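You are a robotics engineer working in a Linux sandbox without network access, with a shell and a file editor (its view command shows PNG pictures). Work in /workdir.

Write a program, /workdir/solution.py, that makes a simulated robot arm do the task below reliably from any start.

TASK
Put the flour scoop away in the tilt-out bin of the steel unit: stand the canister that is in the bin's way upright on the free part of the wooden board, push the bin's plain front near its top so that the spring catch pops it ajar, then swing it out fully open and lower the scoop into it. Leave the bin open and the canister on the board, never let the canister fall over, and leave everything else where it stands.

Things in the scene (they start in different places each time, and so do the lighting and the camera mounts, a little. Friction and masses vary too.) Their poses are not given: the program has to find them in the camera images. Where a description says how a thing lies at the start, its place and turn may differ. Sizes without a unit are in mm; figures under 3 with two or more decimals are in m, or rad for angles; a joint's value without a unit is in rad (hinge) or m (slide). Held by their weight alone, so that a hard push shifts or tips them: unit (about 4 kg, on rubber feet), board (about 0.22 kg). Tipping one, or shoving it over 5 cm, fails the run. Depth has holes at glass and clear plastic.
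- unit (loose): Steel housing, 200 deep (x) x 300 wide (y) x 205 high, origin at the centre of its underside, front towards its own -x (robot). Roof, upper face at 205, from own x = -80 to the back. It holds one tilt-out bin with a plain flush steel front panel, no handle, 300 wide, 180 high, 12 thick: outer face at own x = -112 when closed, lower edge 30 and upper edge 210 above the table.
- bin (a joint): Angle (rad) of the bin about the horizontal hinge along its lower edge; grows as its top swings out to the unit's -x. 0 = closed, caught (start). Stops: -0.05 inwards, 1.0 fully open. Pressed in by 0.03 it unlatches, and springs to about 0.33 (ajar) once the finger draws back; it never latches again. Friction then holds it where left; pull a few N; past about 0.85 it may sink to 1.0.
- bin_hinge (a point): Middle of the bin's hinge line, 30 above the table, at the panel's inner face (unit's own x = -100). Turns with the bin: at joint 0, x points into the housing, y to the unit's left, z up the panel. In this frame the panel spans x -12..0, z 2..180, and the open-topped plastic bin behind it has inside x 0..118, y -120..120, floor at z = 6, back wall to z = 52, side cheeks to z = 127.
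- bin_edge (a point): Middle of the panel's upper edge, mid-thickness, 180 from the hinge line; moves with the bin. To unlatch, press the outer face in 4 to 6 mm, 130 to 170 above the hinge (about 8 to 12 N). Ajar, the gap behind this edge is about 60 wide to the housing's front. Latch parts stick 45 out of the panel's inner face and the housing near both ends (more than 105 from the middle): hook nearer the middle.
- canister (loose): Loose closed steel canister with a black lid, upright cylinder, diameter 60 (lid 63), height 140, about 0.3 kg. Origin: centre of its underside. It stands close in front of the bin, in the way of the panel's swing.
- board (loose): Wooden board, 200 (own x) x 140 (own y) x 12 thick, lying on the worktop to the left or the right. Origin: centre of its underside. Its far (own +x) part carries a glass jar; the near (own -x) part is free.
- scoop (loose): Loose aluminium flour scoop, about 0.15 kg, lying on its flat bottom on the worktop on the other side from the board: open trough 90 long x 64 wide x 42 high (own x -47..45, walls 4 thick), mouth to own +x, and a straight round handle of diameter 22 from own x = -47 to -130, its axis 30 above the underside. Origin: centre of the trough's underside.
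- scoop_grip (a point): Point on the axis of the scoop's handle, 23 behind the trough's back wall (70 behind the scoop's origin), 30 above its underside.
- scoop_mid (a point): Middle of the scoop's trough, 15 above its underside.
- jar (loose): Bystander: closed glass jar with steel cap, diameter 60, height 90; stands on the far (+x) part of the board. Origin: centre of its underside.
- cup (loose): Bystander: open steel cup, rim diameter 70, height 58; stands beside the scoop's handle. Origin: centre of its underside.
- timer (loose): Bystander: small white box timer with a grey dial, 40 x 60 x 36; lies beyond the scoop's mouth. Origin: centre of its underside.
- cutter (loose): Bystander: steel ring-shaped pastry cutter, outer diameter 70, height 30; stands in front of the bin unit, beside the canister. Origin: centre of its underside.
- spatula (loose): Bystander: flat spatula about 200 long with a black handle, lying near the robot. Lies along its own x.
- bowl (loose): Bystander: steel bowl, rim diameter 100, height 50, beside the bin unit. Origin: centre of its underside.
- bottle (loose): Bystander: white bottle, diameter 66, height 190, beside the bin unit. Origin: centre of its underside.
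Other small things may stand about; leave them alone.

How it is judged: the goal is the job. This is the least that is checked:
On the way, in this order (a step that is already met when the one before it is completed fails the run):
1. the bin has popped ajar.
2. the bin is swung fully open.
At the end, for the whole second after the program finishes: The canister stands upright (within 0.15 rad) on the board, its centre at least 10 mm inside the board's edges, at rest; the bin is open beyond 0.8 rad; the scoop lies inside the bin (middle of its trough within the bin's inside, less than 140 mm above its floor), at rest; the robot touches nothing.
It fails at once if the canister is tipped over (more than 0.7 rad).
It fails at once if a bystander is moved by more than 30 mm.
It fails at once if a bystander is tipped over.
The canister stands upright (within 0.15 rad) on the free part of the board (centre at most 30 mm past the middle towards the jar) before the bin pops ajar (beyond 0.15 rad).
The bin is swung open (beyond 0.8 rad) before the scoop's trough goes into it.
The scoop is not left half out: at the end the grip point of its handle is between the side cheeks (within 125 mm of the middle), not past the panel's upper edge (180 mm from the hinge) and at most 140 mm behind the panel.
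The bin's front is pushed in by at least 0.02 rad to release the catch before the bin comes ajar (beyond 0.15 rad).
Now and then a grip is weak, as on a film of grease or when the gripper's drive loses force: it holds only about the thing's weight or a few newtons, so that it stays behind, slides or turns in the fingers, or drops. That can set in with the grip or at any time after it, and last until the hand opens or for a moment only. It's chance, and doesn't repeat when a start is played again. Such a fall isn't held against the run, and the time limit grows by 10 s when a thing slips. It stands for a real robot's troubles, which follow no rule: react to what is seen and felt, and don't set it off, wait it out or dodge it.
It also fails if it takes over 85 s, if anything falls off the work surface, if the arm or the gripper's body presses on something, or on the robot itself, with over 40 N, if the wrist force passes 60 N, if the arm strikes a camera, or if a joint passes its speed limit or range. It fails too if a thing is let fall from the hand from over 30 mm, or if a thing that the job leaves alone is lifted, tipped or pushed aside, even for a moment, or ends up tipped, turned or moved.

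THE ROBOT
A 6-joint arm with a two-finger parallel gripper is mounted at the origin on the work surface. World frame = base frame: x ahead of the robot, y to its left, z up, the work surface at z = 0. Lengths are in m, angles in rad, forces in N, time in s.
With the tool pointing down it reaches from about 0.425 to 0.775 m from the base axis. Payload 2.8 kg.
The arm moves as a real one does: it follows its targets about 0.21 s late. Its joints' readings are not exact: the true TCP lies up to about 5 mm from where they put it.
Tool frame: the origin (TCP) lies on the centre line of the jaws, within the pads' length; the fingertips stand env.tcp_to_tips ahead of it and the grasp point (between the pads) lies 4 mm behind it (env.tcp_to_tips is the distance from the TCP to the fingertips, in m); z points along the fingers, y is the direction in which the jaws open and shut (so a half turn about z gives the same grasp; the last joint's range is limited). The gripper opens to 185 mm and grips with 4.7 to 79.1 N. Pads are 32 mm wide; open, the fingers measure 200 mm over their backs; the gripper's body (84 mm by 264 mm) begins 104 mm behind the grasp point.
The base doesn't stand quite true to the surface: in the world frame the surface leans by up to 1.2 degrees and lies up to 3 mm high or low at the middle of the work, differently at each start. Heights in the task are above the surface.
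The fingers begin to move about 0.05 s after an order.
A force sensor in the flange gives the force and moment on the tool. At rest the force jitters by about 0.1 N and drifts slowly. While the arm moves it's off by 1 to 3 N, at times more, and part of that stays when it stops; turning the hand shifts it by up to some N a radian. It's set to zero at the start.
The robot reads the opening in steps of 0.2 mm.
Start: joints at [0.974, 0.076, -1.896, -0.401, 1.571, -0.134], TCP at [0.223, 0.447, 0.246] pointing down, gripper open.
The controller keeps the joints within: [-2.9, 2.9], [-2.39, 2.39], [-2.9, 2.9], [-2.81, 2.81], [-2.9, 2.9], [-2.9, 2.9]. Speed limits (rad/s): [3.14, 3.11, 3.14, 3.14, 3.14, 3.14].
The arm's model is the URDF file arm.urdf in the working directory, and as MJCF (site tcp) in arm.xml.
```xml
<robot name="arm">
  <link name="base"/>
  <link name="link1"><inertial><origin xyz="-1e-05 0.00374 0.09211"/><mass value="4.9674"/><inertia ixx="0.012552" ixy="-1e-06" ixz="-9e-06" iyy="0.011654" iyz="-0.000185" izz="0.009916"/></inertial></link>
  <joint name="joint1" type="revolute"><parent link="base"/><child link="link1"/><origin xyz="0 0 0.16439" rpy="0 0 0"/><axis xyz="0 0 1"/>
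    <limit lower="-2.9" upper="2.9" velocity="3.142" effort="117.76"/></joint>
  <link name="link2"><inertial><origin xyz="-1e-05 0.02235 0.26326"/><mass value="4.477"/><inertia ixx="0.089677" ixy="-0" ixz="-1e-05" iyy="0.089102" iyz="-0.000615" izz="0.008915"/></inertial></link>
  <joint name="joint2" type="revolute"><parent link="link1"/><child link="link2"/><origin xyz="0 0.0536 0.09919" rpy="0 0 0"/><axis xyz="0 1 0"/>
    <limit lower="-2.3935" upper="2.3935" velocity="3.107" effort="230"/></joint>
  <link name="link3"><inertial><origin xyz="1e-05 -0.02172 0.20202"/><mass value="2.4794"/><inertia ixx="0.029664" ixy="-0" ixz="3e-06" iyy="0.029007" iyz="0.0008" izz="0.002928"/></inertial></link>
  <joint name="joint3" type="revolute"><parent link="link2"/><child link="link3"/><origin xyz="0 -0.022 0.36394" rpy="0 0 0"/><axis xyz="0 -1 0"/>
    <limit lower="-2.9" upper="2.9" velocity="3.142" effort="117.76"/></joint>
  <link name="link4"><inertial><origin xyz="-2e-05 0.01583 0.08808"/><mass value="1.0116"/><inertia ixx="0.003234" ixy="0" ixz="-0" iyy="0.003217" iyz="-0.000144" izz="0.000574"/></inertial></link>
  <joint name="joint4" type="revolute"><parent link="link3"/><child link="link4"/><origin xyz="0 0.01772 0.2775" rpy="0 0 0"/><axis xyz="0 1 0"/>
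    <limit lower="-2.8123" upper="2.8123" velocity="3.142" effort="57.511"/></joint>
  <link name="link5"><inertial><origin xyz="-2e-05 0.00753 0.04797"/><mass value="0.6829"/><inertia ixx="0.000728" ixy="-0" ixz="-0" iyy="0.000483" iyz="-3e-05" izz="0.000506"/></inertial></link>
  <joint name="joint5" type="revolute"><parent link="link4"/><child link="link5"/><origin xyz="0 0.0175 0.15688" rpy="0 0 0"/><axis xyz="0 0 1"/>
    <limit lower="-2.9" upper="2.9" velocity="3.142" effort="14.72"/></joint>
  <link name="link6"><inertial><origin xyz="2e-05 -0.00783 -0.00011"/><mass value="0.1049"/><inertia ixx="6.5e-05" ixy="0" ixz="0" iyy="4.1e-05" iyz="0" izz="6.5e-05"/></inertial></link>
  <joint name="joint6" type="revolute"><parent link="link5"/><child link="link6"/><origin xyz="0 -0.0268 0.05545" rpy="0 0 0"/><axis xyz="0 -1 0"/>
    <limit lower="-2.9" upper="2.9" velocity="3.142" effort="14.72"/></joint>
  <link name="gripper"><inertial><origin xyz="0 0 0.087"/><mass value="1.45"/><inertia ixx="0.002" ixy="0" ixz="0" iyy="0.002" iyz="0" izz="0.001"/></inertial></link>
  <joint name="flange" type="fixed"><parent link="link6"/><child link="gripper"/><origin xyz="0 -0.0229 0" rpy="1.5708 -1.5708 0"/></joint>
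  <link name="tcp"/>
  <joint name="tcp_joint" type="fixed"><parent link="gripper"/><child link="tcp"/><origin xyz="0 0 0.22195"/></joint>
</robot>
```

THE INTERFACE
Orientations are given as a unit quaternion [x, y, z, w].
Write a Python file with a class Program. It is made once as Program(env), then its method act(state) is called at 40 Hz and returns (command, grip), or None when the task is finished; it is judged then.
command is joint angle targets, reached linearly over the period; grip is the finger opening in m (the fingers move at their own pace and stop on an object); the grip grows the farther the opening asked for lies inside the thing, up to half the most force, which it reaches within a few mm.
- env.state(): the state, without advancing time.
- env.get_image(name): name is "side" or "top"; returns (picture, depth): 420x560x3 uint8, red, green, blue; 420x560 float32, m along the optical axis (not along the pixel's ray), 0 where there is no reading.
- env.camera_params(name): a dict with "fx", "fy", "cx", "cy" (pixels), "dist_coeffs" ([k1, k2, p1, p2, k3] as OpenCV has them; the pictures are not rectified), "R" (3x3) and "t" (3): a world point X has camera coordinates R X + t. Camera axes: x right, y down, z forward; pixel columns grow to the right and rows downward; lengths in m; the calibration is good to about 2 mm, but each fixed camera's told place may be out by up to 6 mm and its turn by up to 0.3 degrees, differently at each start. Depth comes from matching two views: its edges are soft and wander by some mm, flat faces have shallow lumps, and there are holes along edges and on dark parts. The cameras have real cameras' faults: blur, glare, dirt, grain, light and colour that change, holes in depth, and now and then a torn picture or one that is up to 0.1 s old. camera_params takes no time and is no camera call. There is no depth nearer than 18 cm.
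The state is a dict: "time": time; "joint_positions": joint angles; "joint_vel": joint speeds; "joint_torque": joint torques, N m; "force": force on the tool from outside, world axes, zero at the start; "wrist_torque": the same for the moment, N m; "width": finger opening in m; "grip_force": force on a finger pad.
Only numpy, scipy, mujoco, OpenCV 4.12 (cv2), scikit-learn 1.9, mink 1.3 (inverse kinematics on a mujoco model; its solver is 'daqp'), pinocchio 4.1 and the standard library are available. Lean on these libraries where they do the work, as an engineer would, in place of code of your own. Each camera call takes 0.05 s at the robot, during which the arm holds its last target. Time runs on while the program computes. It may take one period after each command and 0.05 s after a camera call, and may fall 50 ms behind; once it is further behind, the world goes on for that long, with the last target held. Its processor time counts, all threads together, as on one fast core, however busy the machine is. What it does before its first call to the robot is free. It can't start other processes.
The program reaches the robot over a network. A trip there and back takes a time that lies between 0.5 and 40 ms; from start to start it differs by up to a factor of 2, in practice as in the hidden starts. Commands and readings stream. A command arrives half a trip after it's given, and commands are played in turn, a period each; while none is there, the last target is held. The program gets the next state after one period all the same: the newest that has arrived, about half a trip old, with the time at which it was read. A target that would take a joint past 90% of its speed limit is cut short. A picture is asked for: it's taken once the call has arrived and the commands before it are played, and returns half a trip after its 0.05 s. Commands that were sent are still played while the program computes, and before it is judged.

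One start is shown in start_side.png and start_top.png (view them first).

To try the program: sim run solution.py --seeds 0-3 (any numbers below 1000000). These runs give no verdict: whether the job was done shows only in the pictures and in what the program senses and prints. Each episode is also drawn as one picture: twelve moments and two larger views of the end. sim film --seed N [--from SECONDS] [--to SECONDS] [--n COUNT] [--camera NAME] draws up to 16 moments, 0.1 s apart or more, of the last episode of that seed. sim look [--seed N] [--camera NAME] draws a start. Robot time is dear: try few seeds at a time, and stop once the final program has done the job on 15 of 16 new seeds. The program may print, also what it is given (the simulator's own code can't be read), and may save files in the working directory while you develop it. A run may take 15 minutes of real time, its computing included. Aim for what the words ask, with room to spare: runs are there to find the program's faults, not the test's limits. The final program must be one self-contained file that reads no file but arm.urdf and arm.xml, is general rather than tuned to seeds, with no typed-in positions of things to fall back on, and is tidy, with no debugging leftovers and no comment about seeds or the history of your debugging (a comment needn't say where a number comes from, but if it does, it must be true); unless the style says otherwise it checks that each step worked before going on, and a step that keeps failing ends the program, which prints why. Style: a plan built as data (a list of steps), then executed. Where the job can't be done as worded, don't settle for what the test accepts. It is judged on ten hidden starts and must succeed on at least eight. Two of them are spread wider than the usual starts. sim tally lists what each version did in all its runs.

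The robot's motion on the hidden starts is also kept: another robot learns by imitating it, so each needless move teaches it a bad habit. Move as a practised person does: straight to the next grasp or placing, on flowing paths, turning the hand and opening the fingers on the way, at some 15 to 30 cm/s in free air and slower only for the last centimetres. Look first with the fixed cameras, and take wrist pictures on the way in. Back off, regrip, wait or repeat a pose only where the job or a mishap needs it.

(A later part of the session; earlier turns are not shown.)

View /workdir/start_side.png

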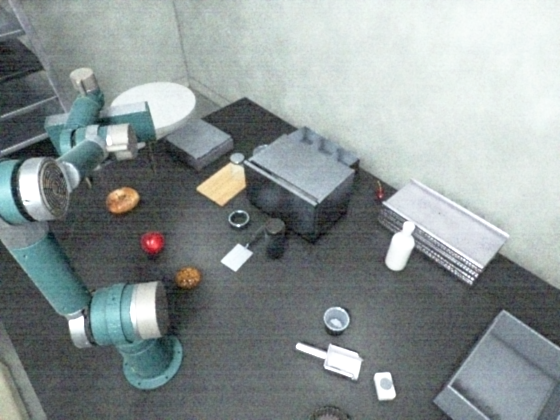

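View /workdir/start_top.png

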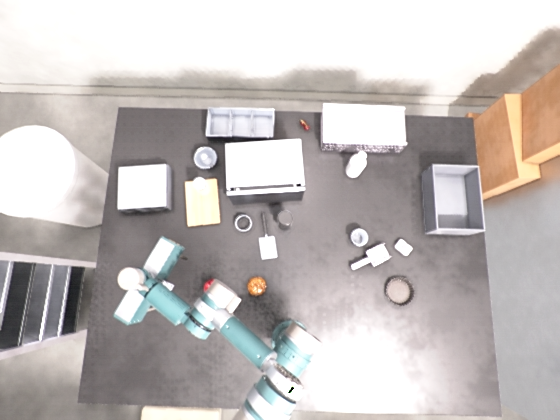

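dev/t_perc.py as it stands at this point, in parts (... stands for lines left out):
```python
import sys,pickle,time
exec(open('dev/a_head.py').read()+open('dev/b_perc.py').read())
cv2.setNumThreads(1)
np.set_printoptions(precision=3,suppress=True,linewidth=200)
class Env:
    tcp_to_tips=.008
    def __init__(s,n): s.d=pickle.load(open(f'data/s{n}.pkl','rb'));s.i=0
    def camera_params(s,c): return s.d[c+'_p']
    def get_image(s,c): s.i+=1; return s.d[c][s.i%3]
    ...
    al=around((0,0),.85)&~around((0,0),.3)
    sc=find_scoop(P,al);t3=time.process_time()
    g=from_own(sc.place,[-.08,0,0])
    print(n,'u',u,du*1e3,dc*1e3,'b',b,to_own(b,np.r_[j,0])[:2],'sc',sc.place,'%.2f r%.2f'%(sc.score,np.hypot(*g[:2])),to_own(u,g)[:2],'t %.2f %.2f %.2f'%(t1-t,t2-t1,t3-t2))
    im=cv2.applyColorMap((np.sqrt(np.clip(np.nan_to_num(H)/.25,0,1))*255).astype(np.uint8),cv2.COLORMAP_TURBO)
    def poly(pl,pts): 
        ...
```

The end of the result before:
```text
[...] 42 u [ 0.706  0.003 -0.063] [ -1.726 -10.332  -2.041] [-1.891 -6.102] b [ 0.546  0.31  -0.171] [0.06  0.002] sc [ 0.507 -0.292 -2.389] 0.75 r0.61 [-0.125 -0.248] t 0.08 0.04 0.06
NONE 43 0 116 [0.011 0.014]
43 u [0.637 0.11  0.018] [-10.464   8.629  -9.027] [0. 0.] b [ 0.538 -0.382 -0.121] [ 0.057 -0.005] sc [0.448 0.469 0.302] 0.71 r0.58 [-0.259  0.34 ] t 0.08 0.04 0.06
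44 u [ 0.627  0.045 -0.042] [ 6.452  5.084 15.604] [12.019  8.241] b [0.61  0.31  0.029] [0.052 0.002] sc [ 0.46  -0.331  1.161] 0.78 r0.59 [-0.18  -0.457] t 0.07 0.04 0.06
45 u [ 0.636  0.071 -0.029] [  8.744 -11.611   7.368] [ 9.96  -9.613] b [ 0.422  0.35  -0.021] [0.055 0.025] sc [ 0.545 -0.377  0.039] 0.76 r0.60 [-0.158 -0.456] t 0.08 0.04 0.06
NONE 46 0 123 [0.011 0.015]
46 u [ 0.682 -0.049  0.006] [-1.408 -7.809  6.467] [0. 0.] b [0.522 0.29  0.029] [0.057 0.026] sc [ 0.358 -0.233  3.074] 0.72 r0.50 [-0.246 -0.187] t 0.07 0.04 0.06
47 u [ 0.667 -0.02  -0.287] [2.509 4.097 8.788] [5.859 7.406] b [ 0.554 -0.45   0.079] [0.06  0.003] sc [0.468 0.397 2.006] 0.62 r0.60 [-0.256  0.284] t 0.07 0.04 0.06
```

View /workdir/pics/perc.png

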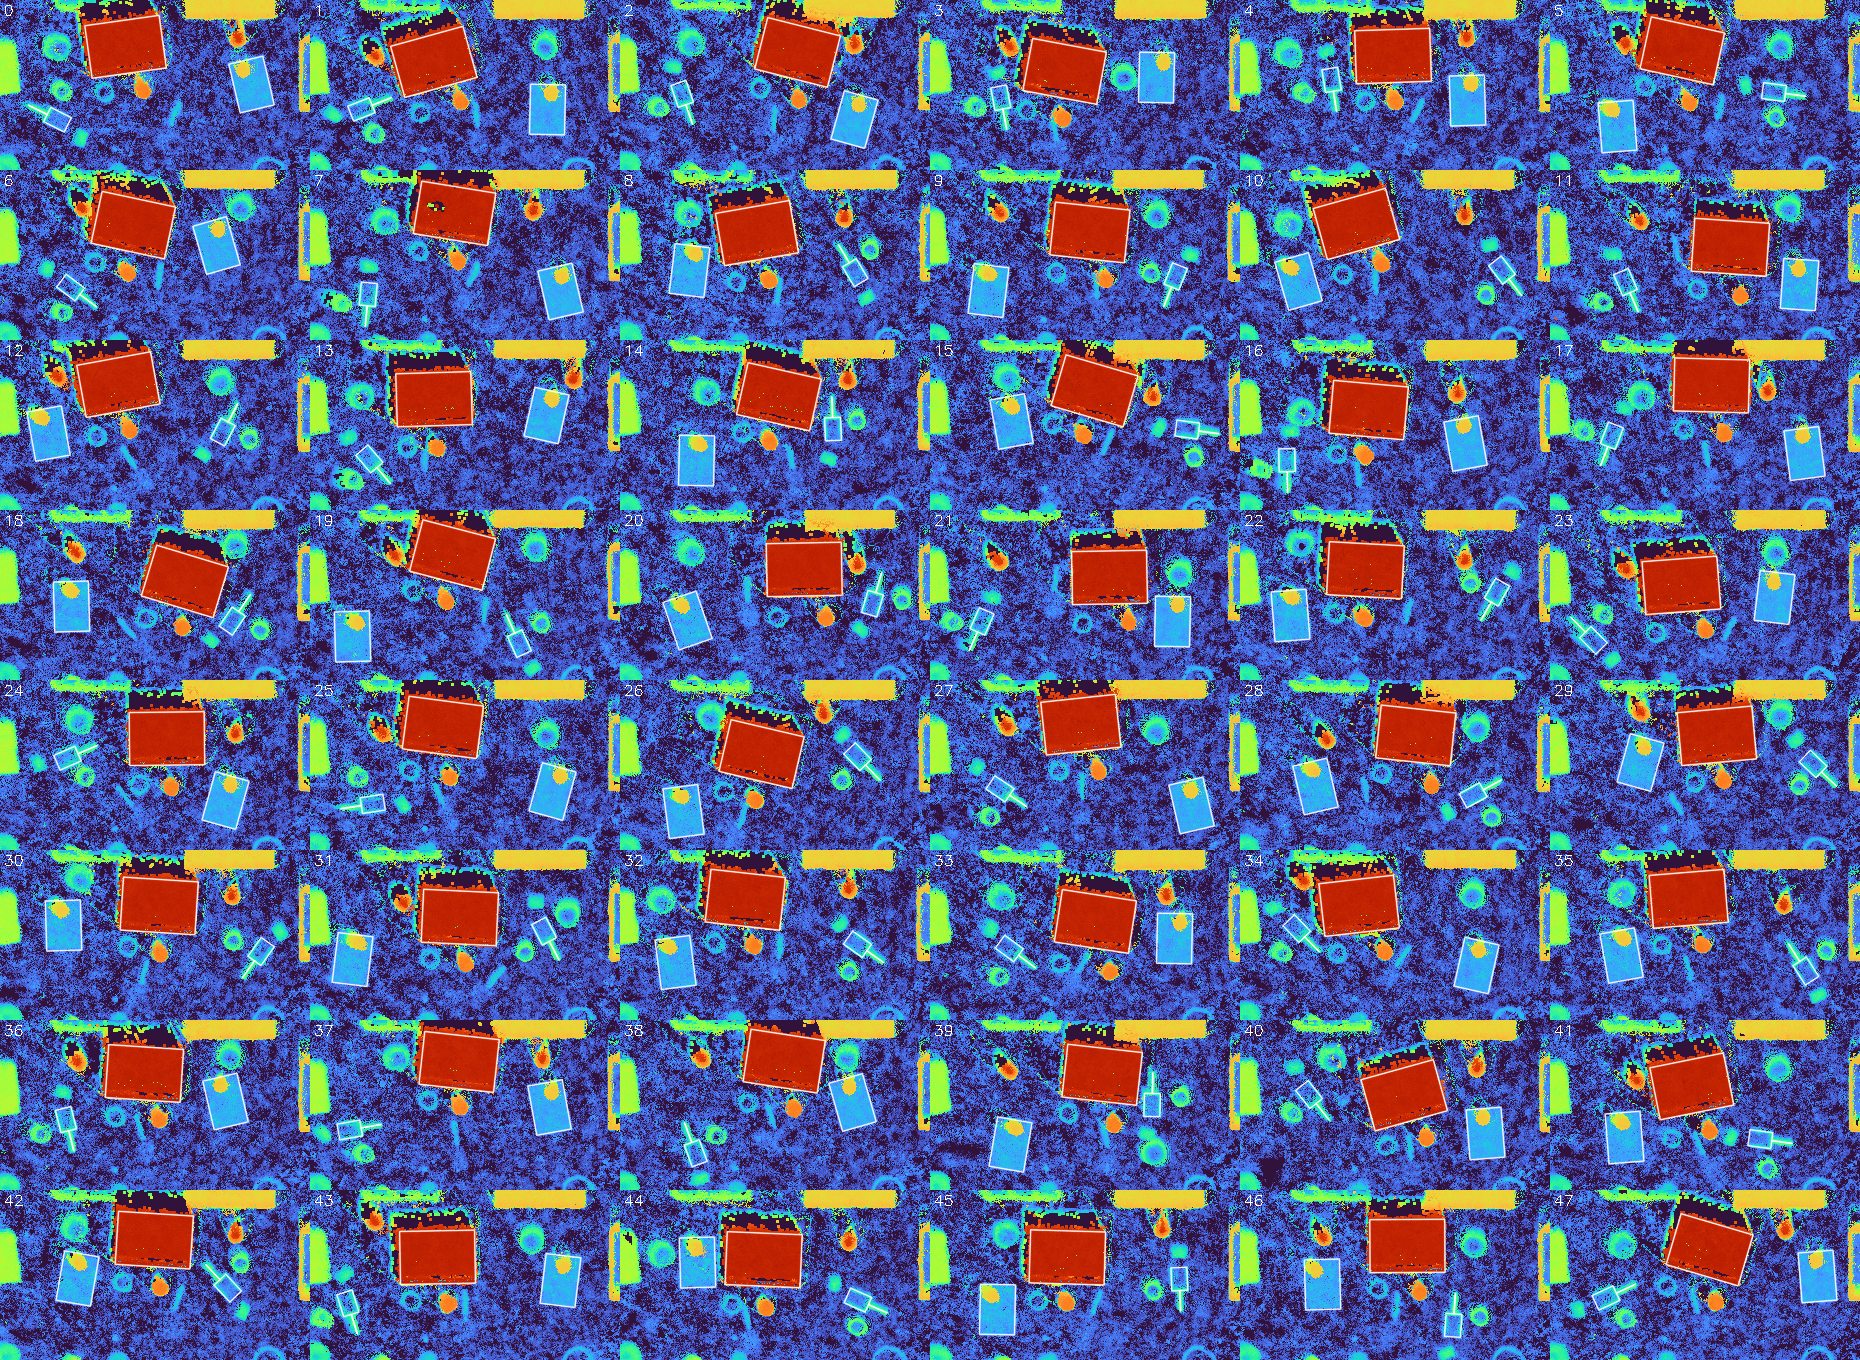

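```bash
cd /workdir; python3 - <<'E'
import re
a=open('dev/a_head.py').read()
i=a.index('def hand_rotation');j=a.index('def lattice')
a=a[:i]+'''def hand_rotation(pose):
    """Tool axes for a pose, or for an array of poses.

    With all angles zero the fingers point down and the jaws open along y. Yaw turns the
    hand about the vertical, roll tips the fingers to the left, lean tips them forwards.
    """
    return Rotation.from_euler("ZXY", np.asarray(pose)[..., 3:] * [1, 1, -1]).as_matrix() * [1, -1, -1]


def hand_pose(position, rotation):
    return np.r_[position, Rotation.from_matrix(rotation * [1, -1, -1]).as_euler("ZXY") * [1, 1, -1]]


def flipped(pose):
    """The same grasp with the two fingers swapped."""
    return np.r_[pose[:3], pose[3] + np.pi, -pose[4:]]


def shifted(pose, offset):
    return pose + np.r_[offset, 0, 0, 0]


def placed(poses, points):
    """Points fixed to the hand, in the table frame, for a pose or an array of poses."""
    return points @ np.swapaxes(hand_rotation(poses), -1, -2) + np.asarray(poses)[..., None, :3]


def in_hand(pose, points):
    return (points - pose[:3]) @ hand_rotation(pose)


'''+a[j:]
a=a.replace("[x, y, z, yaw, lean, roll]","[x, y, z, yaw, roll, lean]")
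a=a.replace('''DT = 0.025
''','''DT = 0.025
UP = np.array([0.0, 0.0, 1.0])
''')
open('dev/a_head.py','w').write(a)
b=open('dev/b_perc.py').read()
b=b.replace('''0.36 * radius''','''0.27 * radius''').replace("    scoop.score = best_score\n","")
i=b.index('    def points(self, depth)');j=b.index('def table_in_base')
b=b[:i]+'''    def points(self, depth):
        """The points on the map, without the raised arm and the smeared depth behind tall edges."""
        points = self.origin + self.rays * depth[:, None]
        arm = self.nearby_max((depth > 0) & (points[:, 2] > MAP_CEILING), 7) > 0
        nearest = 9 - self.nearby_max(np.where(depth > 0, 9 - depth, 0), 3)
        smeared = (depth - nearest > 0.03) & (points[:, 2] > 0.02)
        return points[(depth > 0) & ~arm & ~smeared & on_map(points) & (points[:, 2] > -0.02)]

    def nearby_max(self, values, size):
        image = np.zeros(len(self.used), np.float32)
        image[self.used] = values
        return cv2.dilate(image.reshape(420, 560), np.ones((size, size), np.uint8)).ravel()[self.used]


'''+b[j:]
b=b.replace('''    seen = np.isfinite(heights).astype(np.float32)
''','').replace("[heights, heights ** 2, seen]","[heights, heights ** 2]").replace("layers[:2]","layers")
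b=b.replace('''    def top(self, x, y):''','''    def outline(self):
        """Points along the trough's edges and the handle, in the scoop's own frame."""
        low, high = self.boxes()[:, 0].min(0), self.boxes()[:, 1].max(0)
        trough = lattice(np.linspace(low[0], high[0], 5), np.linspace(low[1], high[1], 3), [low[2], high[2]])
        handle = lattice(np.linspace(SCOOP_END, SCOOP_HEEL, 5), [0], [self.axis_height - HANDLE_RADIUS])
        return np.vstack([trough, handle])

    def top(self, x, y):''')
b+='''def bin_angle(points, unit):
    """The bin's angle, from where the upper end of its panel is seen; None if it is hidden."""
    own = to_own(unit, points[np.hypot(*(points[:, :2] - unit[:2]).T) < 0.32]) - HINGE
    radius, angle = np.hypot(own[:, 0], own[:, 2]), np.arctan2(-own[:, 0], own[:, 2])
    edge = angle[(np.abs(own[:, 1]) < 0.10) & (np.abs(radius - PANEL_HEIGHT + 0.004) < 0.008) & (angle > -0.06)]
    votes = (np.abs(edge - np.arange(0, 1.15, 0.02)[:, None]) < 0.06)
    best = votes[np.argmax(votes.sum(1))]
    return np.median(edge[best]) - PANEL_THICKNESS / 2 / PANEL_HEIGHT if best.sum() >= 25 else None


'''
open('dev/b_perc.py','w').write(b)
E
cat > dev/c_plan.py <<'E'
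# ------------------------------------------------------------------ planning

BODY_POINTS = np.vstack([
    lattice(np.linspace(-1, 1, 5) * BODY_HALF[0], np.linspace(-1, 1, 15) * BODY_HALF[1], [-BODY_BEHIND_TCP]),
    lattice([-BODY_HALF[0], BODY_HALF[0]], np.linspace(-1, 1, 9) * BODY_HALF[1], [-0.15, -0.19])])
RADIAN = 0.16  # along a path, a radian of the hand's turn counts as this many metres


def finger_points(opening, tips):
    side = opening / 2 + FINGER_THICKNESS
    return lattice([-PAD_HALF_WIDTH, 0, PAD_HALF_WIDTH], [-side, side], [tips, -0.04])


def canister_points(xy, bottom):
    turn = np.linspace(0, 2 * np.pi, 12, endpoint=False)
    rim = np.c_[np.cos(turn), np.sin(turn), 0 * turn] * CANISTER_RADIUS
    return np.vstack([rim, rim / 2]) + [xy[0], xy[1], bottom]


def unit_points(unit, angle):
    """Points all over the upper faces of the housing and of the bin at this angle."""
    def face(low, high):
        axes = [np.linspace(a, b, int((b - a) / 0.003) + 1) for a, b in zip(low, high)]
        return np.stack(np.meshgrid(*axes), -1).reshape(-1, 3)
    w = UNIT_HALF_WIDTH
    moving = [face([0, -w, 0], [0, w, PANEL_HEIGHT]), face([-PANEL_THICKNESS, -w, PANEL_HEIGHT], [0, w, PANEL_HEIGHT]),
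              face([0.118, -0.124, 0.052], [0.122, 0.124, 0.052])]
    for y in (-0.124, 0.120):
        moving += [face([0, y, 0.127], [0.118, y + 0.004, 0.127])]
    for y in (-0.135, 0.105):
        moving += [face([0, y, 0.17], [0.045, y + 0.03, 0.17])]
    return np.vstack([from_own(unit, face([HINGE[0], -w, ROOF_HEIGHT], [UNIT_BACK, w, ROOF_HEIGHT])),
                      from_bin(unit, angle, np.vstack(moving))])


class Obstacles:
    """A height map of the things on the table, grown by one cell per layer."""
    LAYERS = 8

    def __init__(self, points):
        layer = np.full(MAP_SHAPE, -1.0, np.float32)
        np.maximum.at(layer, cells(points), points[:, 2])
        layers = [layer]
        for index in range(1, self.LAYERS):
            kernel = cv2.getStructuringElement(cv2.MORPH_RECT if index % 3 == 1 else cv2.MORPH_CROSS, (3, 3))
            layers.append(cv2.dilate(layers[-1], kernel) + CELL)
        self.layers = np.dstack(layers)

    def clearance(self, points):
        """Room round a set of points (the last axis but one); negative if it collides."""
        free = (self.layers[cells(points)] < points[..., 2:]).all(axis=-2)
        return (free.sum(-1) - 1) * CELL


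def blend(waypoints, step):
    """Sample a path through the waypoints with rounded corners.

    Returns the poses and, for each, the number of the leg it is on.
    """
    waypoints = np.asarray(waypoints)
    legs = np.diff(waypoints, axis=0)
    lengths = np.maximum(span(legs), 1e-9)
    poses, leg_numbers, start = [waypoints[:1]], [[0]], waypoints[0]

    def add(a, corner, b, first, second):
        t = np.linspace(0, 1, int((span(corner - a) + span(b - corner)) / step) + 2)[1:, None]
        poses.append((1 - t) ** 2 * a + 2 * t * (1 - t) * corner + t ** 2 * b)
        leg_numbers.append(np.where(t[:, 0] < 0.5, first, second))
    for i in range(len(legs) - 1):
        before = min(lengths[i] / 2, 2.5 * lengths[i + 1], 0.12)
        after = min(lengths[i + 1] / 2, 2.5 * lengths[i], 0.12)
        corner = waypoints[i + 1]
        a, b = corner - legs[i] * before / lengths[i], corner + legs[i + 1] * after / lengths[i + 1]
        if span(a - start) > 1e-5:
            add(start, (start + a) / 2, a, i, i)
        add(a, corner, b, i, i + 1)
        start = b
    add(start, (start + waypoints[-1]) / 2, waypoints[-1], len(legs) - 1, len(legs) - 1)
    return np.vstack(poses), np.concatenate(leg_numbers)


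def span(difference):
    return np.linalg.norm(difference * [1, 1, 1, RADIAN, RADIAN, RADIAN], axis=-1)


def trajectory(waypoints, speeds, acceleration=0.7):
    """One pose per control period along the blended path, with a speed limit for each leg."""
    poses, legs = blend(waypoints, 0.001)
    steps = np.maximum(span(np.diff(poses, axis=0)), 1e-9)
    tangents = np.diff(poses, axis=0) / steps[:, None]
    curvature = np.r_[0, span(np.diff(tangents, axis=0)) / steps[1:], 0]
    squared = np.minimum(np.asarray(speeds)[legs] ** 2, acceleration / np.maximum(curvature, 1e-6))
    squared[[0, -1]] = 0
    gain = 2 * acceleration * np.r_[0, np.cumsum(steps)]
    squared = np.minimum.accumulate(squared - gain) + gain
    squared = np.minimum.accumulate((squared + gain)[::-1])[::-1] - gain
    speed = np.sqrt(np.maximum(squared, 1e-6))
    times = np.r_[0, np.cumsum(2 * steps / (speed[1:] + speed[:-1]))]
    ticks = np.arange(DT, times[-1] + DT, DT)
    return np.column_stack([np.interp(ticks, times, column) for column in poses.T])


def route(obstacles, points, start, leave, arrive, goal, climb_cost=0.0):
    """Waypoints of a short, clear way from start to goal for the hand-fixed points.

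    It sets off towards `leave` and comes in from `arrive`; in between it may climb, and swing
    round things on the robot's side.
    """
    low, high = sorted([leave[2], arrive[2]])
    cruises = [None] + [z for z in np.r_[high + np.arange(0, 0.21, 0.02)] if z > low + 0.005 and z < 0.36]
    swings = [None] + list(product((0.15, 0.5, 0.85), (0.05, 0.10)))
    options = []
    for cruise, swing in product(cruises, swings):
        first, last = leave.copy(), arrive.copy()
        if cruise is not None:
            first[2] = last[2] = cruise
        middle = []
        if swing is not None:
            via = first + swing[0] * (last - first)
            via[:2] *= 1 - swing[1] / np.hypot(*via[:2])
            middle = [via]
        entry = [last] if abs(last[2] - arrive[2]) < 0.015 or vertical(arrive - goal) else [last, arrive]
        exit_ = [first] if abs(first[2] - leave[2]) < 0.015 or vertical(leave - start) else [leave, first]
        waypoints = np.array([start, *exit_, *middle, *entry, goal])
        cost = np.linalg.norm(np.diff(waypoints[:, :3], axis=0), axis=1).sum()
        options.append((cost + climb_cost * (max(first[2], last[2]) - high), waypoints))
    best_cost, best = np.inf, None
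    for cost, waypoints in sorted(options, key=lambda option: option[0]):
        if cost >= best_cost:
            break
        poses, _ = blend(waypoints, 0.015)
        # Next to its ends the way cannot have more room than the ends have.
        room = obstacles.clearance(placed(poses, points))
        wanted = np.minimum.reduce([np.full(len(poses), 0.024), room[0] + 0.15 * span(poses - start),
                                    room[-1] + 0.15 * span(poses - goal)])
        cramped = np.maximum(0.37 - np.hypot(poses[:, 0], poses[:, 1]), 0)
        cost += (300 * np.maximum(wanted - room - 0.002, 0) ** 2 + 0.5 * (room < np.minimum(wanted, 0)) + cramped).sum()
        cost += 3 * np.maximum(wanted - room - 0.002, 0).max()
        if cost < best_cost:
            best_cost, best = cost, waypoints
    return list(best[1:])


def vertical(difference):
    return np.hypot(*difference[:2]) < 1e-4


class Kinematics:
    """The arm's kinematics, for hand poses in the table frame."""

    def __init__(self):
        self.model = mujoco.MjModel.from_xml_path("arm.xml")
        self.configuration = mink.Configuration(self.model)
        self.task = mink.FrameTask("tcp", "site", position_cost=1.0, orientation_cost=0.3, lm_damping=0.05)
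        self.limits = [mink.ConfigurationLimit(self.model)]
        self.rotation, self.offset = np.eye(3), np.zeros(3)

    def forward(self, joints):
        self.configuration.update(np.asarray(joints))
        tcp = self.configuration.data.site("tcp")
        pose = hand_pose((tcp.xpos - self.offset) @ self.rotation, self.rotation.T @ tcp.xmat.reshape(3, 3))
        pose[3] = joints[0] - joints[5] + wrap(pose[3] - joints[0] + joints[5])
        return pose

    def inverse(self, pose, joints, iterations):
        """Joints for the pose, found from these; and the error that is left."""
        self.configuration.update(np.asarray(joints))
        self.task.set_target(mink.SE3.from_rotation_and_translation(
            mink.SO3.from_matrix(self.rotation @ hand_rotation(pose)), self.rotation @ pose[:3] + self.offset))
        for _ in range(iterations):
            velocity = mink.solve_ik(self.configuration, [self.task], 1.0, "daqp", damping=1e-6, limits=self.limits)
            self.configuration.integrate_inplace(velocity, 1.0)
            if np.abs(velocity).max() < 1e-3:
                break
        return self.configuration.q, np.linalg.norm(self.task.compute_error(self.configuration))

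    def reachable(self, pose, obstacles):
        """The pose with its yaw wound to suit the last joint; None if the arm cannot hold it safely."""
        azimuth = np.arctan2(pose[1], pose[0]) - 0.12
        twist = wrap(azimuth - pose[3])
        joints, error = self.inverse(pose, [azimuth, 0.4, -1.7, -0.53, np.pi / 2, np.clip(twist, -2.8, 2.8)], 15)
        if error > 1e-3 or abs(joints[5]) > 2.8 or not -2.68 < joints[2] < -0.45:
            return None
        links = (self.configuration.data.xpos[4:7] - self.offset) @ self.rotation
        if np.hypot(*links[0, :2]) < 0.16 and links[0, 2] < 0.36:
            return None
        if obstacles.clearance(np.linspace(links[0], links[2], 8) - 0.06 * UP) < 0.02:
            return None
        return self.forward(joints)


def handle_grasps(scoop, obstacles, tips):
    """Grasps across the scoop's handle that have room, as (cost, pose), the best first."""
    options = lattice([-0.080, -0.095, -0.110], np.radians([0, 10, -10, 20, -20, 28, -28]), np.radians([22, 12, 32, 2]))
    along, roll, lean = options.T
    poses = np.c_[from_own(scoop.place, np.c_[along, 0 * along, 0 * along + scoop.axis_height]),
                  np.full(len(along), scoop.place[2]), roll, lean]
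    poses[:, :3] += 0.002 * hand_rotation(poses)[:, :, 2]
    fingers = finger_points(HANDLE_OPENING, tips)
    poses[:, 2] += np.maximum(0.005 - placed(poses, fingers)[..., 2].min(1), 0)
    room = np.min([obstacles.clearance(placed(poses + np.r_[0, 0, rise, 0, 0, 0], np.vstack([BODY_POINTS, fingers])))
                   for rise in (0.0, 0.04)], axis=0)
    cost = (np.abs(roll) + 0.8 * np.abs(lean - np.radians(22)) + 8 * (-0.080 - along)
            + 50 * np.maximum(0.022 - room, 0))
    return [(cost[i], poses[i]) for i in np.argsort(cost) if room[i] >= 0.012]


def lengthwise_grasps(scoop, obstacles, tips):
    """Grasps between the handle's end and the inside of the trough's back wall, the best first."""
    centre = from_own(scoop.place, [(SCOOP_END + SCOOP_HEEL + TROUGH_WALL) / 2, 0, scoop.axis_height - 0.002])
    poses = np.array([np.r_[centre, scoop.place[2] + np.pi / 2, 0, lean] for lean in np.radians([0, 10, -10, 20, -20])])
    room = obstacles.clearance(placed(poses, np.vstack([BODY_POINTS, finger_points(LENGTHWISE_OPENING, tips)])))
    return [poses[i] for i in np.argsort(np.abs(poses[:, 5]) + 50 * np.maximum(0.024 - room, 0)) if room[i] >= 0.008]


def bin_placements(scoop, grasp, unit, obstacles):
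    """Hand poses that lay the scoop, held at `grasp`, on the open panel with its mouth at the bin's floor."""
    held = hand_rotation(grasp).T @ rot("z", scoop.place[2])
    outline = in_hand(grasp, from_own(scoop.place, scoop.outline()))
    on_panel = rot("z", unit[2]) @ rot("y", np.pi / 2 - BIN_OPEN)
    bin_axes = rot("z", unit[2]) @ rot("y", -BIN_OPEN)
    options = []
    for turn, raised, unroll in product(np.radians([0, 10, -10, 20, -20]), np.radians([0, 8, 16]), (0.0, 0.5, 1.0)):
        if unroll and not grasp[4]:
            continue
        rotation = on_panel @ Rotation.from_euler("ZYX", [turn, -raised, -unroll * grasp[4]]).as_matrix() @ held.T
        inside = outline @ rotation.T @ bin_axes
        position = [-inside[:, 0].min(), -(inside[:, 1].min() + inside[:, 1].max()) / 2,
                    BIN_FLOOR + 0.008 - inside[:, 2].min()]
        pose = hand_pose(from_bin(unit, BIN_OPEN, position), rotation)
        room = obstacles.clearance(placed(pose, BODY_POINTS))
        if room >= 0.012:
            options.append((abs(turn) + raised + unroll * abs(grasp[4]) + 40 * max(0.020 - room, 0), pose))
    return sorted(options, key=lambda option: option[0])


E
python3 - <<'E'
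a=open('/workdir/dev/a_head.py').read()
a=a.replace('''# The part of the work''','''# How the job is done.
CANISTER_GRIP_HEIGHT, CANISTER_OPENING = 0.105, 0.100
HANDLE_OPENING, LENGTHWISE_OPENING = 0.050, 0.120
PRESS_HEIGHT, PRESS_LEAN, HOOK_RADIUS = 0.155, 0.40, 0.152
FAST, CARRY, NEAR, FEEL = 0.28, 0.20, 0.09, 0.018

# The part of the work''')
open('/workdir/dev/a_head.py','w').write(a)
E
cat > dev/d_run.py <<'E'
# -------------------------------------------------------------------- motion

class Hand:
    """Motions of the hand, as generators that give one (joints, grip) command per period."""

    def __init__(self, env):
        self.kinematics = Kinematics()
        self.tips = env.tcp_to_tips
        self.state = self.joints = self.pose = self.grip = None
        self.forces = deque(maxlen=40)
        self.held_width = None  # the least opening that shows a thing is still between the fingers

    def start(self, state, plane):
        self.kinematics.rotation, self.kinematics.offset = table_in_base(plane)
        self.joints, self.grip = state["joint_positions"], state["width"]
        self.pose = self.kinematics.forward(self.joints)

    def sense(self, state):
        self.state = state
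        self.forces.append(state["force"])

    def actual(self):
        return self.kinematics.forward(self.state["joint_positions"])

    def force(self, newest=0, count=1):
        """Mean of `count` readings that end `newest` periods ago."""
        return np.mean(list(self.forces)[::-1][min(newest, len(self.forces) - 1):newest + count], axis=0)

    def points(self, opening):
        return np.vstack([BODY_POINTS, finger_points(opening, self.tips)])

    def command(self, pose):
        if self.held_width is not None and self.state["width"] < self.held_width:
            self.held_width = None
            raise StepFailed("it slipped out of the fingers")
        self.pose = pose
        self.joints, _ = self.kinematics.inverse(pose, self.joints, 3)
        return self.joints, self.grip

    def wait(self, seconds):
        for _ in range(round(seconds / DT)):
            yield self.command(self.pose)

    def settle(self, tolerance=0.0015):
        """Hold the target until the arm has caught up with it."""
        for _ in range(24):
            if span(self.actual() - self.pose) < tolerance:
                return
            yield self.command(self.pose)

    def move(self, waypoints, speeds, grip=None, grip_after=0.0):
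        """Flow through the waypoints; set the fingers to `grip` once the hand is `grip_after` on its way."""
        start = self.pose
        for pose in trajectory([start, *waypoints], speeds):
            if grip is not None and np.linalg.norm(self.actual()[:3] - start[:3]) >= grip_after:
                self.grip, grip = grip, None
            yield self.command(pose)

    def touch(self, waypoints, speeds, direction, threshold):
        """Flow through the waypoints, and on the last leg stop where the force against `direction` rises.

        Returns the pose at contact, or None if the way ended without one.
        """
        path = trajectory([self.pose, *waypoints], speeds)
        feel_from = span(waypoints[-1] - ([self.pose, *waypoints])[-2])
        for pose in np.vstack([path, [path[-1]] * 10]):
            if span(pose - path[-1]) < feel_from and (self.force(6, 4) - self.force()) @ direction > threshold:
                return self.actual()
            yield self.command(pose)
        return None

    def close(self, least, most):
        """Close the fingers on a thing whose width lies between least and most."""
        self.grip = max(least - 0.02, 0.0)
        widths = deque(maxlen=4)
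        for tick in range(60):
            yield self.command(self.pose)
            widths.append(self.state["width"])
            if tick > 5 and np.ptp(widths) < 0.0005:
                break
        if not least < self.state["width"] < most:
            raise StepFailed(f"the fingers closed to {self.state['width'] * 1000:.0f} mm")
        self.held_width = least

    def release(self, opening):
        self.held_width, self.grip = None, opening
        for _ in range(40):
            yield self.command(self.pose)
            if self.state["width"] > opening - 0.012:
                return


def speeds_for(waypoints, cruise, first=None, last=()):
    """A speed for each leg: the cruise speed, but for the first leg and the last ones."""
    speeds = [cruise] * (len(waypoints) - len(last)) + list(last)
    return [first or speeds[0]] + speeds[1:]


# ------------------------------------------------------------------- the job

class Job:
    """What is known about the scene, and the actions and checks that the plan is made of."""

    def __init__(self, env):
        self.env = env
        self.cameras = [Camera(env, "top"), Camera(env, "side")]
        self.hand = Hand(env)
        self.clutter = self.unit = self.board = self.jar = self.canister = self.scoop = None
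        self.angle = 0.0
        self.grasp = self.placement = None

    def look(self, frames=1):
        """Points from both cameras, without those on the hand."""
        points = np.vstack([camera.points(camera.depth(frames)) for camera in self.cameras])
        near = np.flatnonzero(np.hypot(*(points[:, :2] - self.hand.pose[:2]).T) < 0.25)
        own = in_hand(self.hand.actual(), points[near])
        half = self.hand.state["width"] / 2 + FINGER_THICKNESS
        on_hand = np.minimum(box_distance(own, [*-BODY_HALF, -0.3], [*BODY_HALF, -BODY_BEHIND_TCP]),
                             box_distance(own, [-PAD_HALF_WIDTH, -half, -0.3], [PAD_HALF_WIDTH, half, self.hand.tips]))
        return np.delete(points, near[on_hand < 0.012], axis=0)

    def obstacles(self, canister=True, scoop=True):
        parts = [self.clutter, unit_points(self.unit, self.angle)]
        if canister:
            parts.append(canister_points(self.canister[:2], self.canister[2] + CANISTER_HEIGHT))
        if scoop and self.scoop:
            parts.append(from_own(self.scoop.place, self.scoop.outline()))
        return Obstacles(np.vstack(parts))

    def reachable(self, pose, obstacles, what):
        pose = self.hand.kinematics.reachable(pose, obstacles)
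        if pose is None:
            raise StepFailed(f"{what} is out of reach")
        return pose

    def survey(self):
        depths = [camera.depth(3) for camera in self.cameras]
        plane = np.mean([camera.level(depth) for camera, depth in zip(self.cameras, depths)], axis=0)
        self.hand.start(self.hand.state, np.r_[plane[:2], np.clip(plane[2], -0.003, 0.003)])
        clouds = [camera.points(depth) for camera, depth in zip(self.cameras, depths)]
        heights = height_map(np.vstack(clouds))
        rough = find_unit(heights)
        units = [fit_unit(cloud, rough) for cloud in clouds]
        self.unit = np.mean(units, axis=0)
        lid = find_disc(heights, CANISTER_HEIGHT, CANISTER_RADIUS, around(from_own(rough, [-0.2, 0, 0]), 0.18))
        if lid is None:
            raise StepFailed("the canister is not to be seen")
        lids = [fit_disc(cloud, lid, CANISTER_HEIGHT, CANISTER_RADIUS) for cloud in clouds]
        differences = [units[0][:2] - units[1][:2]]
        if all(fit is not None for fit in lids):
            differences.append(lids[0] - lids[1])
            lid = np.mean(lids, axis=0)
        self.canister = np.r_[lid, 0]
        # Both cameras' calibrations are out a little: meet in the middle.
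        for camera, cloud, sign in zip(self.cameras, clouds, (-0.5, 0.5)):
            shift = sign * np.r_[np.mean(differences, axis=0), 0]
            camera.origin = camera.origin + shift
            cloud += shift
        points = np.vstack(clouds)
        self.board, self.jar = find_board(height_map(points))
        self.scoop = find_scoop(points, around((0, 0), 0.85) & ~around((0, 0), 0.3))
        if self.scoop is None:
            raise StepFailed("the scoop is not to be seen")
        points = points[points[:, 2] > 0.010]
        modelled = ((box_distance(to_own(self.unit, points), [UNIT_FRONT, -UNIT_HALF_WIDTH, 0], [UNIT_BACK, UNIT_HALF_WIDTH, 1]) < 0.014)
                    | (np.hypot(*(points[:, :2] - lid).T) < CANISTER_RADIUS + 0.014)
                    | (self.scoop.distance(to_own(self.scoop.place, points)) < 0.016))
        self.clutter = points[~modelled]
        yield from ()

    def pick_canister(self):
        hand, obstacles = self.hand, self.obstacles(canister=False)
        grasp = self.reachable(np.r_[self.canister + CANISTER_GRIP_HEIGHT * UP, self.unit[2], 0, 0], obstacles, "the canister")
        above = shifted(grasp, 0.085 * UP)
        way = route(obstacles, hand.points(CANISTER_OPENING), hand.pose, shifted(hand.pose, 1e-4 * UP), above, grasp)
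        yield from hand.move(way, speeds_for(way, FAST, last=[0.14]), CANISTER_OPENING)
        yield from hand.settle(0.004)
        yield from hand.close(0.052, 0.070)

    def place_canister(self):
        hand, obstacles = self.hand, self.obstacles(canister=False)
        spot = from_own(self.board, [-0.042, 0, BOARD_THICKNESS])
        goal = self.reachable(np.r_[spot + CANISTER_GRIP_HEIGHT * UP, self.unit[2], 0, 0], obstacles, "the board")
        load = in_hand(hand.pose, canister_points(self.canister[:2], self.canister[2]))
        way = route(obstacles, np.vstack([hand.points(0.063), load]), hand.pose, shifted(hand.pose, 0.04 * UP),
                    shifted(goal, 0.028 * UP), shifted(goal, 0.006 * UP), climb_cost=4.0)
        way.append(shifted(goal, -0.012 * UP))
        contact = yield from hand.touch(way, speeds_for(way, CARRY, NEAR, [0.06, FEEL]), -UP, 2.5)
        print("canister contact", None if contact is None else contact - goal)
        if contact is None:
            raise StepFailed("the canister did not meet the board")
        hand.pose = contact
        self.canister = spot
        yield from hand.release(CANISTER_OPENING - 0.01)

    def finger_at(self, angle, point, lean, edge):
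        """The pose that puts the fingertips' front (+1) or rear (-1) edge at this point of the bin."""
        pose = np.r_[0, 0, 0, self.unit[2], 0, lean]
        return shifted(pose, from_bin(self.unit, angle, point) - hand_rotation(pose) @ [edge * PAD_HALF_WIDTH, 0, self.hand.tips])

    def face_panel(self):
        hand, obstacles = self.hand, self.obstacles()
        goal = self.finger_at(0, [-PANEL_THICKNESS - 0.016, 0, PRESS_HEIGHT], PRESS_LEAN, 1)
        arrive = self.finger_at(0, [-PANEL_THICKNESS - 0.06, 0, PRESS_HEIGHT], PRESS_LEAN, 1)
        way = route(obstacles, hand.points(0.05), hand.pose, shifted(hand.pose, 0.09 * UP), arrive, goal)
        yield from hand.move(way, speeds_for(way, FAST, 0.2, [0.15]), 0.0, 0.065)

    def canister_on_board(self):
        points = self.look()
        lid = find_disc(height_map(points), BOARD_THICKNESS + CANISTER_HEIGHT, CANISTER_RADIUS, around(self.board, 0.13))
        print("lid", None if lid is None else to_own(self.board, np.r_[lid, 0]), bin_angle(points, self.unit))
        if lid is None:
            raise StepFailed("the canister is not standing on the board")

    def press_panel(self):
        hand = self.hand
        inwards = rot("z", self.unit[2])[:, 0]
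        contact = yield from hand.touch([shifted(hand.pose, 0.036 * inwards)], [FEEL], inwards, 2.5)
        if contact is None:
            raise StepFailed("the fingers did not meet the panel")
        expected = self.finger_at(0, [-PANEL_THICKNESS, 0, PRESS_HEIGHT], PRESS_LEAN, 1)
        error = (contact - expected)[:3] @ inwards
        print("panel error", error)
        free = hand.force(8, 4)
        for _ in range(40):
            if (free - hand.force()) @ inwards > 15 or (hand.actual() - contact)[:3] @ inwards > 0.0052:
                break
            ahead = (hand.pose - contact)[:3] @ inwards
            yield hand.command(shifted(hand.pose, np.clip(0.0062 - ahead, 0, FEEL * DT) * inwards))
        self.unit[:2] += error * inwards[:2]
        back = shifted(contact, -0.075 * inwards)
        over = self.finger_at(BIN_AJAR, [0, 0, PANEL_HEIGHT], 0.15, 1)
        over[2] = 0.25
        back[2] = contact[2] + 0.005
        up = back.copy(); up[2] = 0.25
        gap = np.r_[from_own(self.unit, [-0.118, 0, 0.245]), self.unit[2], 0, 0]
        yield from hand.move([back, up, gap], [0.15, 0.2, 0.2])

    def bin_ajar(self):
        angle = bin_angle(self.look(), self.unit)
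        print("ajar", angle)
        if angle is None or angle < 0.2:
            raise StepFailed("the bin has not popped ajar")
        self.angle = angle

    def swing_bin(self):
        hand = self.hand
        def hook(angle):
            return self.finger_at(angle, [0, 0, HOOK_RADIUS], 0, -1)
        down = hand.pose.copy()
        down[2] = hook(self.angle)[2]
        way = [down] + [hook(a) for a in np.linspace(self.angle + 0.05, BIN_OPEN - 0.06, 6)] + [hook(BIN_OPEN + 0.09)]
        opening = -rot("z", self.unit[2]) @ rot("y", -BIN_OPEN)[:, 0]
        contact = yield from hand.touch(way, [0.15, NEAR] + [0.11] * 5 + [FEEL], opening, 3.0)
        print("stop", None if contact is None else (contact - hook(BIN_OPEN))[:3] @ opening)
        hand.pose = hand.pose if contact is None else contact
        yield from hand.wait(0.05)

    def bin_open(self):
        angle = bin_angle(self.look(), self.unit)
        print("open", angle)
        if angle is None or angle < 0.88:
            raise StepFailed("the bin is not fully open")
        self.angle = BIN_OPEN

    def choose_grasp(self, obstacles):
        """The best reachable pair of handle grasp and pose in the bin, or None."""
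        reachable = self.hand.kinematics.reachable
        best_cost, best = np.inf, None
        for cost, grasp in handle_grasps(self.scoop, obstacles, self.hand.tips)[:25]:
            if cost >= best_cost:
                break
            for flip in (lambda pose: pose, flipped):
                pick = reachable(flip(grasp), obstacles)
                if pick is None or reachable(shifted(pick, 0.12 * UP), obstacles) is None:
                    continue
                for extra, placement in bin_placements(self.scoop, grasp, self.unit, obstacles):
                    if cost + extra >= best_cost:
                        break
                    put = reachable(flip(placement), obstacles)
                    if put is not None:
                        best_cost, best = cost + extra, (pick, put)
        return best

    def pick_scoop(self):
        hand, obstacles = self.hand, self.obstacles(scoop=False)
        choice = self.choose_grasp(obstacles)
        if choice is None:
            raise StepFailed("there is no room to take the scoop by its handle")
        self.grasp, self.placement = choice
        print("grasp", self.grasp, self.placement)
        way = route(obstacles, hand.points(HANDLE_OPENING), hand.pose, shifted(hand.pose, 0.07 * UP),
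                    shifted(self.grasp, 0.08 * UP), self.grasp)
        yield from hand.move(way, speeds_for(way, FAST, 0.2, [0.12]), HANDLE_OPENING, 0.04)
        yield from hand.settle(0.003)
        yield from hand.close(0.016, 0.028)

    def place_scoop(self):
        hand, obstacles = self.hand, self.obstacles(scoop=False)
        load = in_hand(self.grasp, from_own(self.scoop.place, self.scoop.outline()))
        outwards = rot("z", self.unit[2]) @ rot("y", -0.2) @ UP
        way = route(obstacles, np.vstack([hand.points(0.022), load]), hand.pose, shifted(hand.pose, 0.07 * UP),
                    shifted(self.placement, 0.10 * outwards), shifted(self.placement, 0.010 * outwards))
        way.append(shifted(self.placement, -0.02 * outwards))
        contact = yield from hand.touch(way, speeds_for(way, 0.25, 0.15, [0.10, FEEL]), -outwards, 1.5)
        print("scoop contact", None if contact is None else (contact - self.placement)[:3] @ outwards)
        if contact is None:
            raise StepFailed("the scoop did not meet the bin")
        hand.pose = contact
        yield from hand.release(HANDLE_OPENING)
        yield from hand.move([shifted(hand.pose, 0.13 * outwards)], [0.2])
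        yield from hand.settle(0.01)

    def scoop_in_bin(self):
        own = to_bin(self.unit, BIN_OPEN, self.look())
        print("in bin", (box_distance(own, [0.018, -0.1, 0.03], [0.07, 0.1, 0.19]) < 0).sum())


@dataclass
class Step:
    name: str
    action: Callable
    check: Callable = None


PLAN = [
    Step("find the things", Job.survey),
    Step("pick the canister", Job.pick_canister),
    Step("stand the canister on the board", Job.place_canister),
    Step("face the panel", Job.face_panel, Job.canister_on_board),
    Step("pop the bin", Job.press_panel, Job.bin_ajar),
    Step("swing the bin open", Job.swing_bin, Job.bin_open),
    Step("pick the scoop", Job.pick_scoop),
    Step("lay the scoop in the bin", Job.place_scoop, Job.scoop_in_bin),
]


class Program:
    def __init__(self, env):
        cv2.setNumThreads(1)
        self.job = Job(env)
        self.commands = self.execute(PLAN)

    def execute(self, plan):
        for step in plan:
            try:
                print(f"{self.job.hand.state['time']:.2f} {step.name}")
                yield from step.action(self.job)
                if step.check:
                    step.check(self.job)
            except StepFailed as failure:
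                print(f"Stopped: could not {step.name}: {failure}.")
                return

    def act(self, state):
        self.job.hand.sense(state)
        return next(self.commands, None)
E
cat > dev/log.py <<'E'

import pickle as _pk, time as _tm
np.set_printoptions(precision=4,suppress=True,linewidth=200)
_P=Program
class Program(_P):
    def __init__(s,env):
        s.log=[];s.imgs=[];s.id=_tm.time_ns()
        class W:
            tcp_to_tips=env.tcp_to_tips
            camera_params=staticmethod(env.camera_params);state=staticmethod(env.state)
            def get_image(w,n):
                r=env.get_image(n);s.imgs.append((s.log[-1][0]['time'] if s.log else 0,n,r));return r
        s.cp={c:env.camera_params(c) for c in('top','side')}
        super().__init__(W())
    def act(s,st):
        try: r=super().act(st)
        except Exception:
            import traceback;traceback.print_exc(file=__import__('sys').stdout);r=None
        h=s.job.hand
        s.log.append((st,r,None if h.pose is None else h.pose.copy()))
        if r is None:
            j=s.job
            n='data/r%d.pkl'%s.id;print(n)
            _pk.dump(dict(log=s.log,imgs=s.imgs,cp=s.cp,unit=j.unit,rot=h.kinematics.rotation,off=h.kinematics.offset,cams=[(c.origin,) for c in j.cameras]),open(n,'wb'))
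        return r
E
cat > dev/build.sh <<'E'
cd /workdir; cat dev/a_head.py dev/b_perc.py dev/c_plan.py dev/d_run.py > solution.py; cat solution.py dev/log.py > dev/logged.py
E
cat > dev/run.sh <<'E'
cd /workdir; sh dev/build.sh; sim run ${2:-dev/logged.py} --seeds $1 > /tmp/o; cat /tmp/o; cat /tmp/o >> dev/runs.txt; python3 - <<'X'
import re,os
for blk in re.split(r'(?m)^(?=seed )',open('/tmp/o').read()):
    m=re.search(r'seed (\d+):.*?(data/r\d+.pkl)',blk,re.S)
    if m: os.rename(m[2],f'data/run{m[1]}.pkl')
X
E
cat > dev/t_plan.py <<'E'
import sys,pickle,time
exec(open('solution.py').read())
cv2.setNumThreads(1)
np.set_printoptions(precision=2,suppress=True,linewidth=200)
class Env:
    tcp_to_tips=.008
    def __init__(s,n): s.d=pickle.load(open(f'data/s{n}.pkl','rb'));s.i=0
    def camera_params(s,c): return s.d[c+'_p']
    def get_image(s,c): s.i+=1; return s.d[c][s.i%3]
    def state(s): return s.d['st']
if __name__=='__main__':
  for n in range(48):
    e=Env(n);j=Job(e);j.hand.sense(e.state());t=time.process_time();list(j.survey());t1=time.process_time()
    j.angle=1;j.canister=from_own(j.board,[-.042,0,.012]);o=j.obstacles(scoop=False);t2=time.process_time();c=j.choose_grasp(o);t3=time.process_time()
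    if c is None: print(n,'NONE',len(handle_grasps(j.scoop,o,.008)),lengthwise_grasps(j.scoop,o,.008),'%.2f'%(t3-t2))
    else: print(n,'x %.3f'%to_own(j.scoop.place,c[0][:3])[0],np.degrees(c[0][3:]).round(),np.degrees(c[1][3:]-[j.unit[2],0,0]).round(),[o.clearance(placed(p,BODY_POINTS)).round(3).item() for p in c],'t %.2f %.2f %.2f'%(t1-t,t2-t1,t3-t2))
E
sh dev/build.sh; OMP_NUM_THREADS=1 OPENBLAS_NUM_THREADS=1 python3 dev/t_plan.py
```

```text
0 x -0.110 [-117.  -10.   12.] [  3.  -4. -21.] [0.028, 0.024] t 0.19 0.00 0.02
1 x -0.080 [111. -20.  12.] [ 17. -13. -13.] [0.012, 0.02] t 0.18 0.00 0.07
2 x -0.079 [19. 28. 32.] [-16.  23.  -4.] [0.02, 0.02] t 0.18 0.00 0.02
3 NONE 0 [array([ 0.42,  0.32,  0.03,  1.76,  0.  , -0.17]), array([0.42, 0.32, 0.03, 1.76, 0.  , 0.  ]), array([ 0.42,  0.32,  0.03,  1.76,  0.  , -0.35])] 0.00
4 NONE 0 [array([0.5 , 0.24, 0.03, 1.74, 0.  , 0.  ]), array([ 0.5 ,  0.24,  0.03,  1.74,  0.  , -0.17]), array([ 0.5 ,  0.24,  0.03,  1.74,  0.  , -0.35]), array([0.5 , 0.24, 0.03, 1.74, 0.  , 0.17])] 0.00
5 NONE 0 [array([ 0.52, -0.36,  0.03,  3.01,  0.  ,  0.  ]), array([ 0.52, -0.36,  0.03,  3.01,  0.  ,  0.17]), array([ 0.52, -0.36,  0.03,  3.01,  0.  , -0.17]), array([ 0.52, -0.36,  0.03,  3.01,  0.  ,  0.35]), array([ 0.52, -0.36,  0.03,  3.01,  0.  , -0.35])] 0.00
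6 x -0.095 [ 53. -28.  12.] [ 24. -18. -22.] [0.028, 0.02] t 0.18 0.00 0.11
7 x -0.109 [-5. 20. 22.] [-11.  17. -12.] [0.012, 0.028] t 0.18 0.00 0.01
8 x -0.110 [-149.    0.    2.] [  0.  -0. -23.] [0.02, 0.024] t 0.19 0.00 0.02
9 x -0.079 [-22.  -0.  22.] [  0.  -0. -11.] [0.028, 0.028] t 0.19 0.00 0.01
10 x -0.079 [ 38. -28.  22.] [ 24. -18. -12.] [0.028, 0.024] t 0.20 0.00 0.07
11 x -0.110 [23. 20.  2.] [-19.  12. -31.] [0.028, 0.02] t 0.19 0.00 0.02
12 NONE 0 [array([ 0.61, -0.31,  0.03,  4.23,  0.  , -0.17]), array([ 0.61, -0.31,  0.03,  4.23,  0.  ,  0.  ]), array([ 0.61, -0.31,  0.03,  4.23,  0.  , -0.35]), array([ 0.61, -0.31,  0.03,  4.23,  0.  ,  0.17]), array([ 0.61, -0.31,  0.03,  4.23,  0.  ,  0.35])] 0.00
13 NONE 0 [] 0.00
14 NONE 0 [] 0.00
15 x -0.079 [ 82. -28.  22.] [ 24. -18. -12.] [0.012, 0.024] t 0.19 0.00 0.03
16 NONE 0 [] 0.00
17 x -0.079 [-21.  28.  32.] [-16.  23.  -4.] [0.024, 0.02] t 0.20 0.00 0.04
18 NONE 0 [array([ 0.53, -0.36,  0.03,  4.12,  0.  ,  0.  ]), array([ 0.53, -0.36,  0.03,  4.12,  0.  , -0.17]), array([ 0.53, -0.36,  0.03,  4.12,  0.  , -0.35])] 0.00
19 x -0.109 [-156.  -28.   22.] [ 16. -23. -14.] [0.028, 0.028] t 0.19 0.00 0.02
20 NONE 0 [array([ 0.61, -0.41,  0.03,  4.42,  0.  ,  0.  ]), array([ 0.61, -0.41,  0.03,  4.42,  0.  ,  0.17]), array([ 0.61, -0.41,  0.03,  4.42,  0.  , -0.17]), array([ 0.61, -0.41,  0.03,  4.42,  0.  , -0.35])] 0.00
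21 x -0.095 [-24.  28.   2.] [-28.  15. -22.] [0.02, 0.02] t 0.19 0.00 0.03
22 NONE 0 [array([ 0.5 , -0.37,  0.03,  1.05,  0.  ,  0.  ]), array([ 0.5 , -0.37,  0.03,  1.05,  0.  ,  0.17]), array([ 0.5 , -0.37,  0.03,  1.05,  0.  , -0.17]), array([ 0.5 , -0.37,  0.03,  1.05,  0.  ,  0.35]), array([ 0.5 , -0.37,  0.03,  1.05,  0.  , -0.35])] 0.00
23 x -0.110 [44. 20. -2.] [-159.   -1.   21.] [0.028, 0.02] t 0.19 0.00 0.01
24 x -0.080 [113. -20.  12.] [ 17. -13. -13.] [0.028, 0.02] t 0.20 0.00 0.07
25 NONE 0 [] 0.00
26 x -0.079 [ 44. -28.  32.] [ 16. -23.  -4.] [0.028, 0.02] t 0.20 0.00 0.08
27 x -0.079 [ 56. -20.  22.] [ 19. -12. -11.] [0.02, 0.024] t 0.20 0.00 0.08
28 x -0.094 [-62.  10. -22.] [-166.    3.   10.] [0.028, 0.028] t 0.19 0.00 0.04
29 x -0.079 [ 47. -28.  22.] [ 24. -18. -12.] [0.02, 0.024] t 0.19 0.00 0.06
30 x -0.079 [-35.  -0.  32.] [-0.  0. -1.] [0.028, 0.028] t 0.20 0.00 0.01
31 x -0.094 [27.  0. 22.] [  0.  -0. -11.] [0.028, 0.028] t 0.20 0.00 0.02
32 x -0.079 [ 55. -10.  32.] [ 5. -8. -1.] [0.028, 0.02] t 0.20 0.00 0.03
33 x -0.079 [ 54. -28.  22.] [ 24. -18. -12.] [0.02, 0.024] t 0.19 0.00 0.03
34 NONE 0 [] 0.00
35 x -0.109 [-147.   28.   22.] [-16.  23. -14.] [0.02, 0.028] t 0.19 0.00 0.02
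36 x -0.079 [ 14. -10.  32.] [ 5. -8. -1.] [0.024, 0.02] t 0.18 0.00 0.02
37 x -0.094 [100. -28.  22.] [ 16. -23. -14.] [0.028, 0.02] t 0.19 0.00 0.03
38 x -0.079 [ 20.  20. -22.] [-153.    7.    9.] [0.028, 0.028] t 0.19 0.00 0.07
39 NONE 0 [] 0.00
40 x -0.079 [38. -0. 22.] [ -0.   0. -11.] [0.016, 0.028] t 0.19 0.00 0.01
41 x -0.109 [ 82. -28.  22.] [ 16. -23. -14.] [0.02, 0.028] t 0.20 0.00 0.02
42 NONE 0 [] 0.00
43 x -0.079 [18. 20. 22.] [-19.  12. -11.] [0.012, 0.024] t 0.19 0.00 0.03
44 x -0.079 [66. -0. 22.] [  0.  -0. -11.] [0.028, 0.028] t 0.20 0.00 0.01
45 x -0.079 [  2. -28.  32.] [ 16. -23.  -4.] [0.028, 0.02] t 0.20 0.00 0.03
46 NONE 0 [array([ 0.44, -0.24,  0.03, -1.64,  0.  , -0.35]), array([ 0.44, -0.24,  0.03, -1.64,  0.  , -0.17])] 0.00
47 x -0.080 [115. -28.  12.] [ 31. -13. -19.] [0.02, 0.024] t 0.18 0.00 0.09
```

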